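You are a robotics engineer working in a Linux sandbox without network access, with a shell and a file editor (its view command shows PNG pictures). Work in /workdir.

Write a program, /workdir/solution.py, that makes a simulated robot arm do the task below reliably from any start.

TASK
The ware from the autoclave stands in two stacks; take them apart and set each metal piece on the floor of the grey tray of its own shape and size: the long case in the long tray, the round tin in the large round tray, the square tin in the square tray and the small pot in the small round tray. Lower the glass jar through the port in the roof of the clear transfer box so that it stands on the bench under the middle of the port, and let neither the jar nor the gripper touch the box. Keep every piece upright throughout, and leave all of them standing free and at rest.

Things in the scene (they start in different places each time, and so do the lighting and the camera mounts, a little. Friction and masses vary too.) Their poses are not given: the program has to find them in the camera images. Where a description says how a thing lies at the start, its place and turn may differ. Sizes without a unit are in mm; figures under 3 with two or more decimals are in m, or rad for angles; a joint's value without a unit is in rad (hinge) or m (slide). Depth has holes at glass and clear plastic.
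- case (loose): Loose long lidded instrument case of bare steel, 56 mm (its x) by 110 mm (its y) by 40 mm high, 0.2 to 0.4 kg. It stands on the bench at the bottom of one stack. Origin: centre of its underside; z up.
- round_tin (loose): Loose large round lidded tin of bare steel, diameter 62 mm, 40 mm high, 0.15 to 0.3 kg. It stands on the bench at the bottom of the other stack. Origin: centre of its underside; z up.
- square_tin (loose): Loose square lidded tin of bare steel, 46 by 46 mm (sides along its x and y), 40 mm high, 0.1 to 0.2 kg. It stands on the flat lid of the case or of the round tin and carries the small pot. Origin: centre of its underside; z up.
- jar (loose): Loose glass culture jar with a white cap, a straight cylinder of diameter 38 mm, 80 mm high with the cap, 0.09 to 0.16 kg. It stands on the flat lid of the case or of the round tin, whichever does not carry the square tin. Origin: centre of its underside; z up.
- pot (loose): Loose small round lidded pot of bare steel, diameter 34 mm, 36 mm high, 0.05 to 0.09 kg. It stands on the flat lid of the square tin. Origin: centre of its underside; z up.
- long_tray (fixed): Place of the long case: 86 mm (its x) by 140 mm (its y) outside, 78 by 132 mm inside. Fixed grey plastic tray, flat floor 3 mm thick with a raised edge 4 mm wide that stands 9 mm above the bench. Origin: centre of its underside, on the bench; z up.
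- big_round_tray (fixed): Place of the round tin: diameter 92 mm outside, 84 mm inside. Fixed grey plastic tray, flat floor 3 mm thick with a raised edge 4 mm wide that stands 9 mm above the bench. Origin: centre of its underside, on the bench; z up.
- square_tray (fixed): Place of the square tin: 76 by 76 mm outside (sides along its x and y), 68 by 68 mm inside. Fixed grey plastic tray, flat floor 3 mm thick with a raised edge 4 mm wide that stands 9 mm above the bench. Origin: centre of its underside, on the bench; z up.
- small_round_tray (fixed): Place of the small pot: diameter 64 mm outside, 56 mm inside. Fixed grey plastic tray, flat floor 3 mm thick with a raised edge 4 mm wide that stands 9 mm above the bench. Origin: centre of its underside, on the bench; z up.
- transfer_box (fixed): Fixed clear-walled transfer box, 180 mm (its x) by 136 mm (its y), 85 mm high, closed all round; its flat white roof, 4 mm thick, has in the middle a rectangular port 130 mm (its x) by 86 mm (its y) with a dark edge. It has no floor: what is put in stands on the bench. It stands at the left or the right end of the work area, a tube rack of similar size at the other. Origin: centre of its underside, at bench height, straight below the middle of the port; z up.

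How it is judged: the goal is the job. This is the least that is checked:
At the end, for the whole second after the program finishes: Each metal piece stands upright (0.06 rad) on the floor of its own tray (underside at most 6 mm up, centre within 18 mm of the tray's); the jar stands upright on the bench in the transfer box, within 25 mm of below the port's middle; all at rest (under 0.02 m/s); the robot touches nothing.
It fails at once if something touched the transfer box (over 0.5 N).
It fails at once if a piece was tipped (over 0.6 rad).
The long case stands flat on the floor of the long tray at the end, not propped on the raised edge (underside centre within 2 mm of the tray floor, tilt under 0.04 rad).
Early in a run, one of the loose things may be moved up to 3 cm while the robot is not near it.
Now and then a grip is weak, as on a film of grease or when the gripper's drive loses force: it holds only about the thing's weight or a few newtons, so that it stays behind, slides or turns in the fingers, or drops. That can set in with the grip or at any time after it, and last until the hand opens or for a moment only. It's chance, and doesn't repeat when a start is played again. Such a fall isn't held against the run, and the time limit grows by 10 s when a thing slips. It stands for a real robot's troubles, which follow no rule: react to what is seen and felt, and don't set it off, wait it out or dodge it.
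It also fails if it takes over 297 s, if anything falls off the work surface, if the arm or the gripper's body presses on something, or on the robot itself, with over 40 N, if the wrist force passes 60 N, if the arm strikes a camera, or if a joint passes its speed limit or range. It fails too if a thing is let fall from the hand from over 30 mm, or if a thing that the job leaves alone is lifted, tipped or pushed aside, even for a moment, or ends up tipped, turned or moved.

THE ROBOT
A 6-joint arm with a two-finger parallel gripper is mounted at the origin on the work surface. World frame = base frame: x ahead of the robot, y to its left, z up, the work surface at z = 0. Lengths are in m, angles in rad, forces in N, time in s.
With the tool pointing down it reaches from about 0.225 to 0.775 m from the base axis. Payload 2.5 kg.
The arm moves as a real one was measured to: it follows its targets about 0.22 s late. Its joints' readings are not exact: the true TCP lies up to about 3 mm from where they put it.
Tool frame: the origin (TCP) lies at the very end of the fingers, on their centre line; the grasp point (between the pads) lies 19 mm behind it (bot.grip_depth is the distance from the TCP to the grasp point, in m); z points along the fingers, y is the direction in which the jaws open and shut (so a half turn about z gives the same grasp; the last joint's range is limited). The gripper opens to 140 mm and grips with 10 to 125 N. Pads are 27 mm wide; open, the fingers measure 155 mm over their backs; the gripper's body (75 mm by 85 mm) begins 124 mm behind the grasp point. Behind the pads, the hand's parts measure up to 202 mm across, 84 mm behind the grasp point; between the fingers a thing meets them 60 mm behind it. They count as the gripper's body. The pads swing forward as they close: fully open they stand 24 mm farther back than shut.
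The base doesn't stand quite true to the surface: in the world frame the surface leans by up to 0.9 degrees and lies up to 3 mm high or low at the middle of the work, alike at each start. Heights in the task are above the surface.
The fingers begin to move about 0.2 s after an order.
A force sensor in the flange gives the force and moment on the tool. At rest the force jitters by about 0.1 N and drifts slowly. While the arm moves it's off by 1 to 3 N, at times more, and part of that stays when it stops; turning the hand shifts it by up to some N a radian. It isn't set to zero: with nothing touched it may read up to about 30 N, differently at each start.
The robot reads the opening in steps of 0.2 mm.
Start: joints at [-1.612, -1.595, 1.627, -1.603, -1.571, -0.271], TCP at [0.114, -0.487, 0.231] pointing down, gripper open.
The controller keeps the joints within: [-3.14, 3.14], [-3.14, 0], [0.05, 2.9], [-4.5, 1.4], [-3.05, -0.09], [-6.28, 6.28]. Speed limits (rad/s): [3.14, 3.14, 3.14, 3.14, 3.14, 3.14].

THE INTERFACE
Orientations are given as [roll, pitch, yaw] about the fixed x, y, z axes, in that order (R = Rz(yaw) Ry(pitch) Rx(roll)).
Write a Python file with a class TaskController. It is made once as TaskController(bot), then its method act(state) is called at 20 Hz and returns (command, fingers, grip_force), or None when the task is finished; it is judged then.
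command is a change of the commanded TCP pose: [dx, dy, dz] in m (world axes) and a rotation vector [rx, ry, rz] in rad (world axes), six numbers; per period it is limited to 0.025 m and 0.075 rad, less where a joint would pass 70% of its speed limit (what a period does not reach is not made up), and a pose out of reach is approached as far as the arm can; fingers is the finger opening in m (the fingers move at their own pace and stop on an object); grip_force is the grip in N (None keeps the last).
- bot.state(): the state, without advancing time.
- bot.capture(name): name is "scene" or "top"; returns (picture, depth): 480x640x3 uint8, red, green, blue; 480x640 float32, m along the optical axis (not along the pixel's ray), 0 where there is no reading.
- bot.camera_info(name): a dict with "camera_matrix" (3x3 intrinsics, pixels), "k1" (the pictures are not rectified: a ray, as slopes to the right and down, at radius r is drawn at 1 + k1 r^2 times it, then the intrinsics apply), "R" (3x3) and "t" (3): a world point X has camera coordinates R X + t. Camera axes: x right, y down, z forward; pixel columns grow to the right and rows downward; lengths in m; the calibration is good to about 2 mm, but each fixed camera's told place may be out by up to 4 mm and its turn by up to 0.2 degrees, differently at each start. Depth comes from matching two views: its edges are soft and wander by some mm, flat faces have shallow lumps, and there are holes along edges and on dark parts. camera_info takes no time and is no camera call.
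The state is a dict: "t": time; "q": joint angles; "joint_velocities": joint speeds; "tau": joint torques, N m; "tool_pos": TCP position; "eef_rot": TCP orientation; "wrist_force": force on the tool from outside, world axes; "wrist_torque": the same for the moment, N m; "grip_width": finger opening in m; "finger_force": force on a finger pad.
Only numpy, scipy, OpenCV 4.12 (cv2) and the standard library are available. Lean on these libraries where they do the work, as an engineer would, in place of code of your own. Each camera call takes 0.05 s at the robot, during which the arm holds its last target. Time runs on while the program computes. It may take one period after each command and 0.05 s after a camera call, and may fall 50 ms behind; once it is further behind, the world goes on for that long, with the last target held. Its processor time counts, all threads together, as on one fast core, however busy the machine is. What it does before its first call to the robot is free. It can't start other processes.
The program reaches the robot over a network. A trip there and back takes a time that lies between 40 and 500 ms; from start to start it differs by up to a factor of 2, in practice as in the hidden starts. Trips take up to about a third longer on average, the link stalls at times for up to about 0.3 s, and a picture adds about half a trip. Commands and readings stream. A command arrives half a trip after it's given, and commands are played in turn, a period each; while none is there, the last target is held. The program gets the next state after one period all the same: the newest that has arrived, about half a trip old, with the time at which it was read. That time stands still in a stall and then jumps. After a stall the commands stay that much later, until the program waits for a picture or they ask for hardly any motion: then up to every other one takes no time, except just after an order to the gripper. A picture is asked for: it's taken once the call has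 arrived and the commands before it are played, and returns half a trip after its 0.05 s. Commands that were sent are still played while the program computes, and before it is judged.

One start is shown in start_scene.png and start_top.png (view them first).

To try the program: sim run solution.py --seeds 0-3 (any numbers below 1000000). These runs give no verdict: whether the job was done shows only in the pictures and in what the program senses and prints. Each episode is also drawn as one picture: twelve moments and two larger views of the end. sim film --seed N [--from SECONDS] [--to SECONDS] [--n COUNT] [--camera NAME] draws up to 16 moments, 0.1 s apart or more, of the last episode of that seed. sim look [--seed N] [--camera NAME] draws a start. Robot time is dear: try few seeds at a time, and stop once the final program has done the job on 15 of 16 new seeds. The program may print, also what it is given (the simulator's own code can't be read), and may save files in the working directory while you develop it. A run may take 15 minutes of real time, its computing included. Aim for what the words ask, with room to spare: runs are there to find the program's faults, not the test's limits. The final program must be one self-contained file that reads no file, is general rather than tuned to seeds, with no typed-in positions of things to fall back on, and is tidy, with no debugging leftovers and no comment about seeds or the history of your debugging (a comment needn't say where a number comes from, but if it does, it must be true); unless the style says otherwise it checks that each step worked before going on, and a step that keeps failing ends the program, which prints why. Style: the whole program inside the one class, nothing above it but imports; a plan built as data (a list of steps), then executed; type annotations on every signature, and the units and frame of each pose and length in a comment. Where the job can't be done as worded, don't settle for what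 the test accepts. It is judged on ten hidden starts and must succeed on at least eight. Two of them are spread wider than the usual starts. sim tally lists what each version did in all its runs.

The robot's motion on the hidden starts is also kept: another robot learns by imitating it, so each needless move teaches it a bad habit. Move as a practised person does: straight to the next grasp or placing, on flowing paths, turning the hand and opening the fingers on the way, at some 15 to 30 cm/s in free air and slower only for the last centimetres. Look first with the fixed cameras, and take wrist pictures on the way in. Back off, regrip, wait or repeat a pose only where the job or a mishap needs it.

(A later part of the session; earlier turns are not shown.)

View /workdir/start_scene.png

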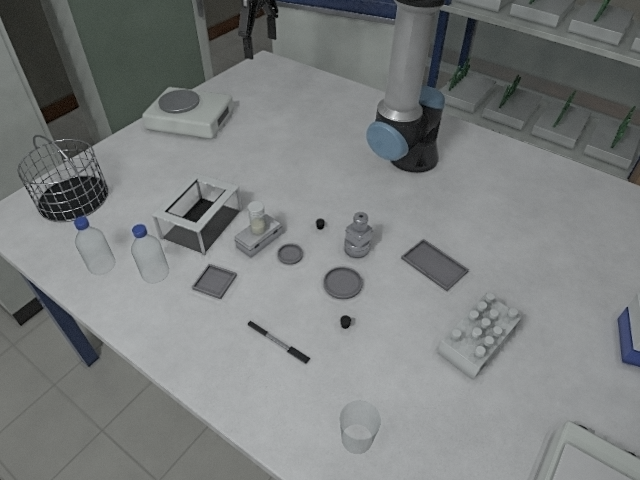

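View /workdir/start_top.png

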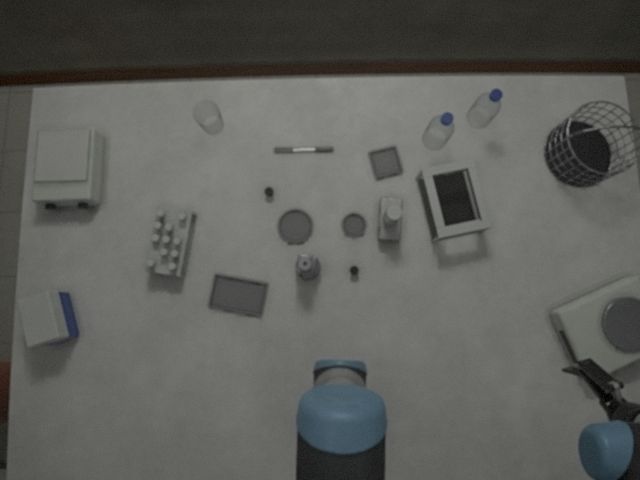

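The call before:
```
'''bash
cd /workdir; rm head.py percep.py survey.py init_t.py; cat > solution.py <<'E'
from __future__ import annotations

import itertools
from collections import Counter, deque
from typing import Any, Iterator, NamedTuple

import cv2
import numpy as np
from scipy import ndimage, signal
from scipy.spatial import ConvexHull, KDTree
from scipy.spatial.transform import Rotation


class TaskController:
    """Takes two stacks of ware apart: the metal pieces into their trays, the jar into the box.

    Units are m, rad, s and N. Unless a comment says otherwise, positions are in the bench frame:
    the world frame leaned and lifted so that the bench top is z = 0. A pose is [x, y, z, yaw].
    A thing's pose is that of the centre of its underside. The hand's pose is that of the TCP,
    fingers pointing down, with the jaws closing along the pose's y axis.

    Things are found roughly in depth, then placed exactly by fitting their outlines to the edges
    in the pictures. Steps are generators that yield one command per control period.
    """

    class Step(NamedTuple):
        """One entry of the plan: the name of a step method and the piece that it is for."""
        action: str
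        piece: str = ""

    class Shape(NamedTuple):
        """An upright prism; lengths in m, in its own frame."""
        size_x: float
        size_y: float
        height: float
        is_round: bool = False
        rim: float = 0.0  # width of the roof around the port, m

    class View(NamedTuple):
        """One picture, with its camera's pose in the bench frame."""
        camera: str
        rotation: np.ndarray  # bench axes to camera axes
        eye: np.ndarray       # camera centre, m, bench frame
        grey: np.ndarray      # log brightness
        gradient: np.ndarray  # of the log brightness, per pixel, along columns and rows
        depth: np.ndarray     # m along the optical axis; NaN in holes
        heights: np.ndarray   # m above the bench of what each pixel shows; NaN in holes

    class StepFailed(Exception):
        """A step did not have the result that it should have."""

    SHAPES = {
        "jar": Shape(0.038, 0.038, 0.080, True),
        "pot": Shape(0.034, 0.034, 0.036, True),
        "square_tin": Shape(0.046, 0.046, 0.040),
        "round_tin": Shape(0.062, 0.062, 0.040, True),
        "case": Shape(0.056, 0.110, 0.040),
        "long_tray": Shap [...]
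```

View /workdir/pics/all0.png

```text
0 cpu 1.72 {'big_r': 0.71, 'squar': 0.68, 'small': 0.67, 'long_': 0.61} tray diff [-0.3 -0.8  0.8 -0.2 -0.2  0.3  0.3  0.3]
    jar 0.68/0 0.63/1 pot 0.62/2 0.68/1 squ 0.54/5 0.60/1 rou 0.41/3 0.45/0 cas 0.68/1 0.59/1
1 cpu 1.85 {'long_': 0.74, 'squar': 0.65, 'big_r': 0.63, 'small': 0.61} tray diff [ 4.2 -1.5  0.7  1.5 -1.3  0.5 -0.7 -0.5]
    jar 0.64/1 0.65/1 pot 0.58/3 0.61/2 squ 0.56/9 0.58/5 rou 0.41/2 0.51/2 cas 0.67/1 0.69/1
2 cpu 1.85 {'small': 0.68, 'long_': 0.68, 'big_r': 0.68, 'squar': 0.68} tray diff [ 1.  -0.8 -1.   0.8  0.5 -1.3 -0.5  0.8]
    jar 0.62/3 0.58/2 pot 0.67/8 0.68/1 squ 0.56/6 0.64/1 rou 0.51/2 0.55/1 cas 0.62/1 0.53/1
3 cpu 1.78 {'big_r': 0.76, 'small': 0.7, 'long_': 0.66, 'squar': 0.66} tray diff [-0.7 -1.   0.7  1.  -1.3 -1.   2.7  1.5]
    jar 0.56/1 0.65/1 pot 0.68/3 0.67/1 squ 0.54/3 0.57/2 rou 0.49/7 0.59/0 cas 0.65/3 0.52/1
4 cpu 1.74 {'squar': 0.69, 'big_r': 0.66, 'long_': 0.65, 'small': 0.58} tray diff [ 2.   2.  -2.  -0.5 -1.   0.5  1.  -2. ]
    jar 0.65/1 0.66/0 pot 0.49/1 0.57/1 squ 0.51/2 0.63/2 rou 0.52/2 0.52/1 cas 0.61/6 0.59/3
5 cpu 1.73 {'big_r': 0.65, 'squar': 0.63, 'small': 0.59, 'long_': 0.52} tray diff [-1.   1.3  0.5 -0.2  0.  -1.3 -0.   0.2]
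    jar 0.55/2 0.64/2 pot 0.61/1 0.54/1 squ 0.56/16 0.55/9 rou 0.52/6 0.55/1 cas 0.58/1 0.43/6
6 cpu 1.75 {'long_': 0.71, 'small': 0.68, 'squar': 0.66, 'big_r': 0.61} tray diff [-0.3 -0.3 -0.2  0.2  1.7  0.3  0.2 -0.8]
    jar 0.64/11 0.69/1 pot 0.60/4 0.66/2 squ 0.54/8 0.66/0 rou 0.40/5 0.51/1 cas 0.68/3 0.73/1
7 cpu 1.73 {'squar': 0.69, 'big_r': 0.61, 'small': 0.6, 'long_': 0.59} tray diff [ 1.5  0.  -1.5 -0.5  2.   0.  -1.5  1. ]
    jar 0.64/1 0.55/1 pot 0.66/2 0.64/4 squ 0.55/1 0.58/2 rou 0.43/6 0.46/1 cas 0.67/4 0.62/0
8 cpu 1.86 {'squar': 0.67, 'big_r': 0.66, 'long_': 0.62, 'small': 0.56} tray diff [ 0.7  0.8 -0.3 -0.8  0.2  0.2 -0.2 -0.3]
    jar 0.64/2 0.60/1 pot 0.64/4 0.64/2 squ 0.47/13 0.60/3 rou 0.46/2 0.49/1 cas 0.63/1 0.70/0
9 cpu 1.78 {'small': 0.64, 'squar': 0.62, 'big_r': 0.58, 'long_': 0.55} tray diff [ 1.3 -0.7  1.8  0.7 -1.3 -2.3 -1.7  1.7]
    jar 0.54/2 0.65/1 pot 0.61/13 0.61/2 squ 0.53/1 0.67/1 rou 0.45/7 0.48/1 cas 0.66/2 0.70/1
10 cpu 1.86 {'small': 0.61, 'big_r': 0.6, 'squar': 0.53, 'long_': 0.49} tray diff [-2.8  1.3  0.2 -0.2 -0.2 -1.7  0.7  0.2]
    jar 0.59/0 0.53/1 pot 0.55/1 0.64/1 squ 0.55/2 0.57/0 rou 0.40/6 0.47/1 cas 0.70/1 0.64/6
11 cpu 1.75 {'big_r': 0.75, 'squar': 0.74, 'small': 0.7, 'long_': 0.7} tray diff [ 0.3 -1.  -0.3  1.  -0.3 -1.   0.3  3.5]
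    jar 0.54/2 0.54/1 pot 0.81/1 0.58/3 squ 0.52/5 0.61/3 rou 0.49/3 0.47/1 cas 0.68/2 0.60/1
12 cpu 1.73 {'squar': 0.7, 'big_r': 0.7, 'small': 0.68, 'long_': 0.61} tray diff [-0.5 -0.2  0.  -0.2  1.   0.3  0.   0.8]
    jar 0.63/1 0.53/1 pot 0.65/5 0.51/0 squ 0.52/1 0.59/15 rou 0.42/3 0.47/1 cas 0.65/1 0.60/3
13 cpu 1.77 {'long_': 0.71, 'small': 0.69, 'squar': 0.66, 'big_r': 0.64} tray diff [ 0.8  0.5 -0.7 -0.5  0.3  1.  -0.2 -1. ]
    jar 0.67/1 0.63/1 pot 0.62/2 0.50/2 squ 0.50/3 0.55/10 rou 0.43/1 0.49/0 cas 0.65/6 0.71/1
14 cpu 1.73 {'long_': 0.65, 'squar': 0.64, 'big_r': 0.63, 'small': 0.59} tray diff [ 1.5  0.3  0.   1.3  0.  -0.3  0.  -0.3]
    jar 0.56/1 0.56/1 pot 0.76/1 0.65/2 squ 0.56/7 0.60/0 rou 0.58/12 0.57/1 cas 0.61/5 0.68/1
15 cpu 1.73 {'big_r': 0.73, 'small': 0.71, 'squar': 0.67, 'long_': 0.62} tray diff [ 0.2 -0.2 -1.3 -2.3 -0.2  0.3  0.3  0.8]
    jar 0.69/2 0.64/2 pot 0.69/1 0.65/1 squ 0.50/2 0.60/1 rou 0.50/2 0.55/3 cas 0.60/7 0.49/2
16 cpu 1.82 {'big_r': 0.65, 'squar': 0.6, 'small': 0.59, 'long_': 0.52} tray diff [ 0.8  0.   0.2 -0.  -0.3  0.5 -0.2 -0.5]
    jar 0.64/0 0.53/2 pot 0.72/9 0.43/3 squ 0.52/6 0.54/2 rou 0.39/7 0.52/1 cas 0.68/1 0.63/1
17 cpu 1.65 {'big_r': 0.62, 'squar': 0.61, 'small': 0.55, 'long_': 0.47} tray diff [-1.7 -1.5  0.2  0.5  0.2  2.  -0.2 -0.5]
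    jar 0.66/1 0.62/16 pot 0.66/2 0.68/1 squ 0.55/2 0.60/7 rou 0.52/8 0.45/1 cas 0.57/1 0.59/1
18 cpu 1.80 {'squar': 0.69, 'big_r': 0.69, 'small': 0.61, 'long_': 0.47} tray diff [-0.5 -1.3  1.   0.2 -0.5 -0.2  0.5  0.2]
    jar 0.67/1 0.52/1 pot 0.59/4 0.67/1 squ 0.57/6 0.56/1 rou 0.54/5 0.62/1 cas 0.60/5 0.63/1
19 cpu 1.61 {'big_r': 0.69, 'long_': 0.68, 'small': 0.6, 'squar': 0.59} tray diff [-0.5  0.   0.5  0.  -1.   0.   1.   0. ]
    jar 0.58/0 0.69/0 pot 0.82/2 0.62/1 squ 0.57/14 0.60/3 rou 0.46/3 0.47/1 cas 0.67/3 0.70/3
```

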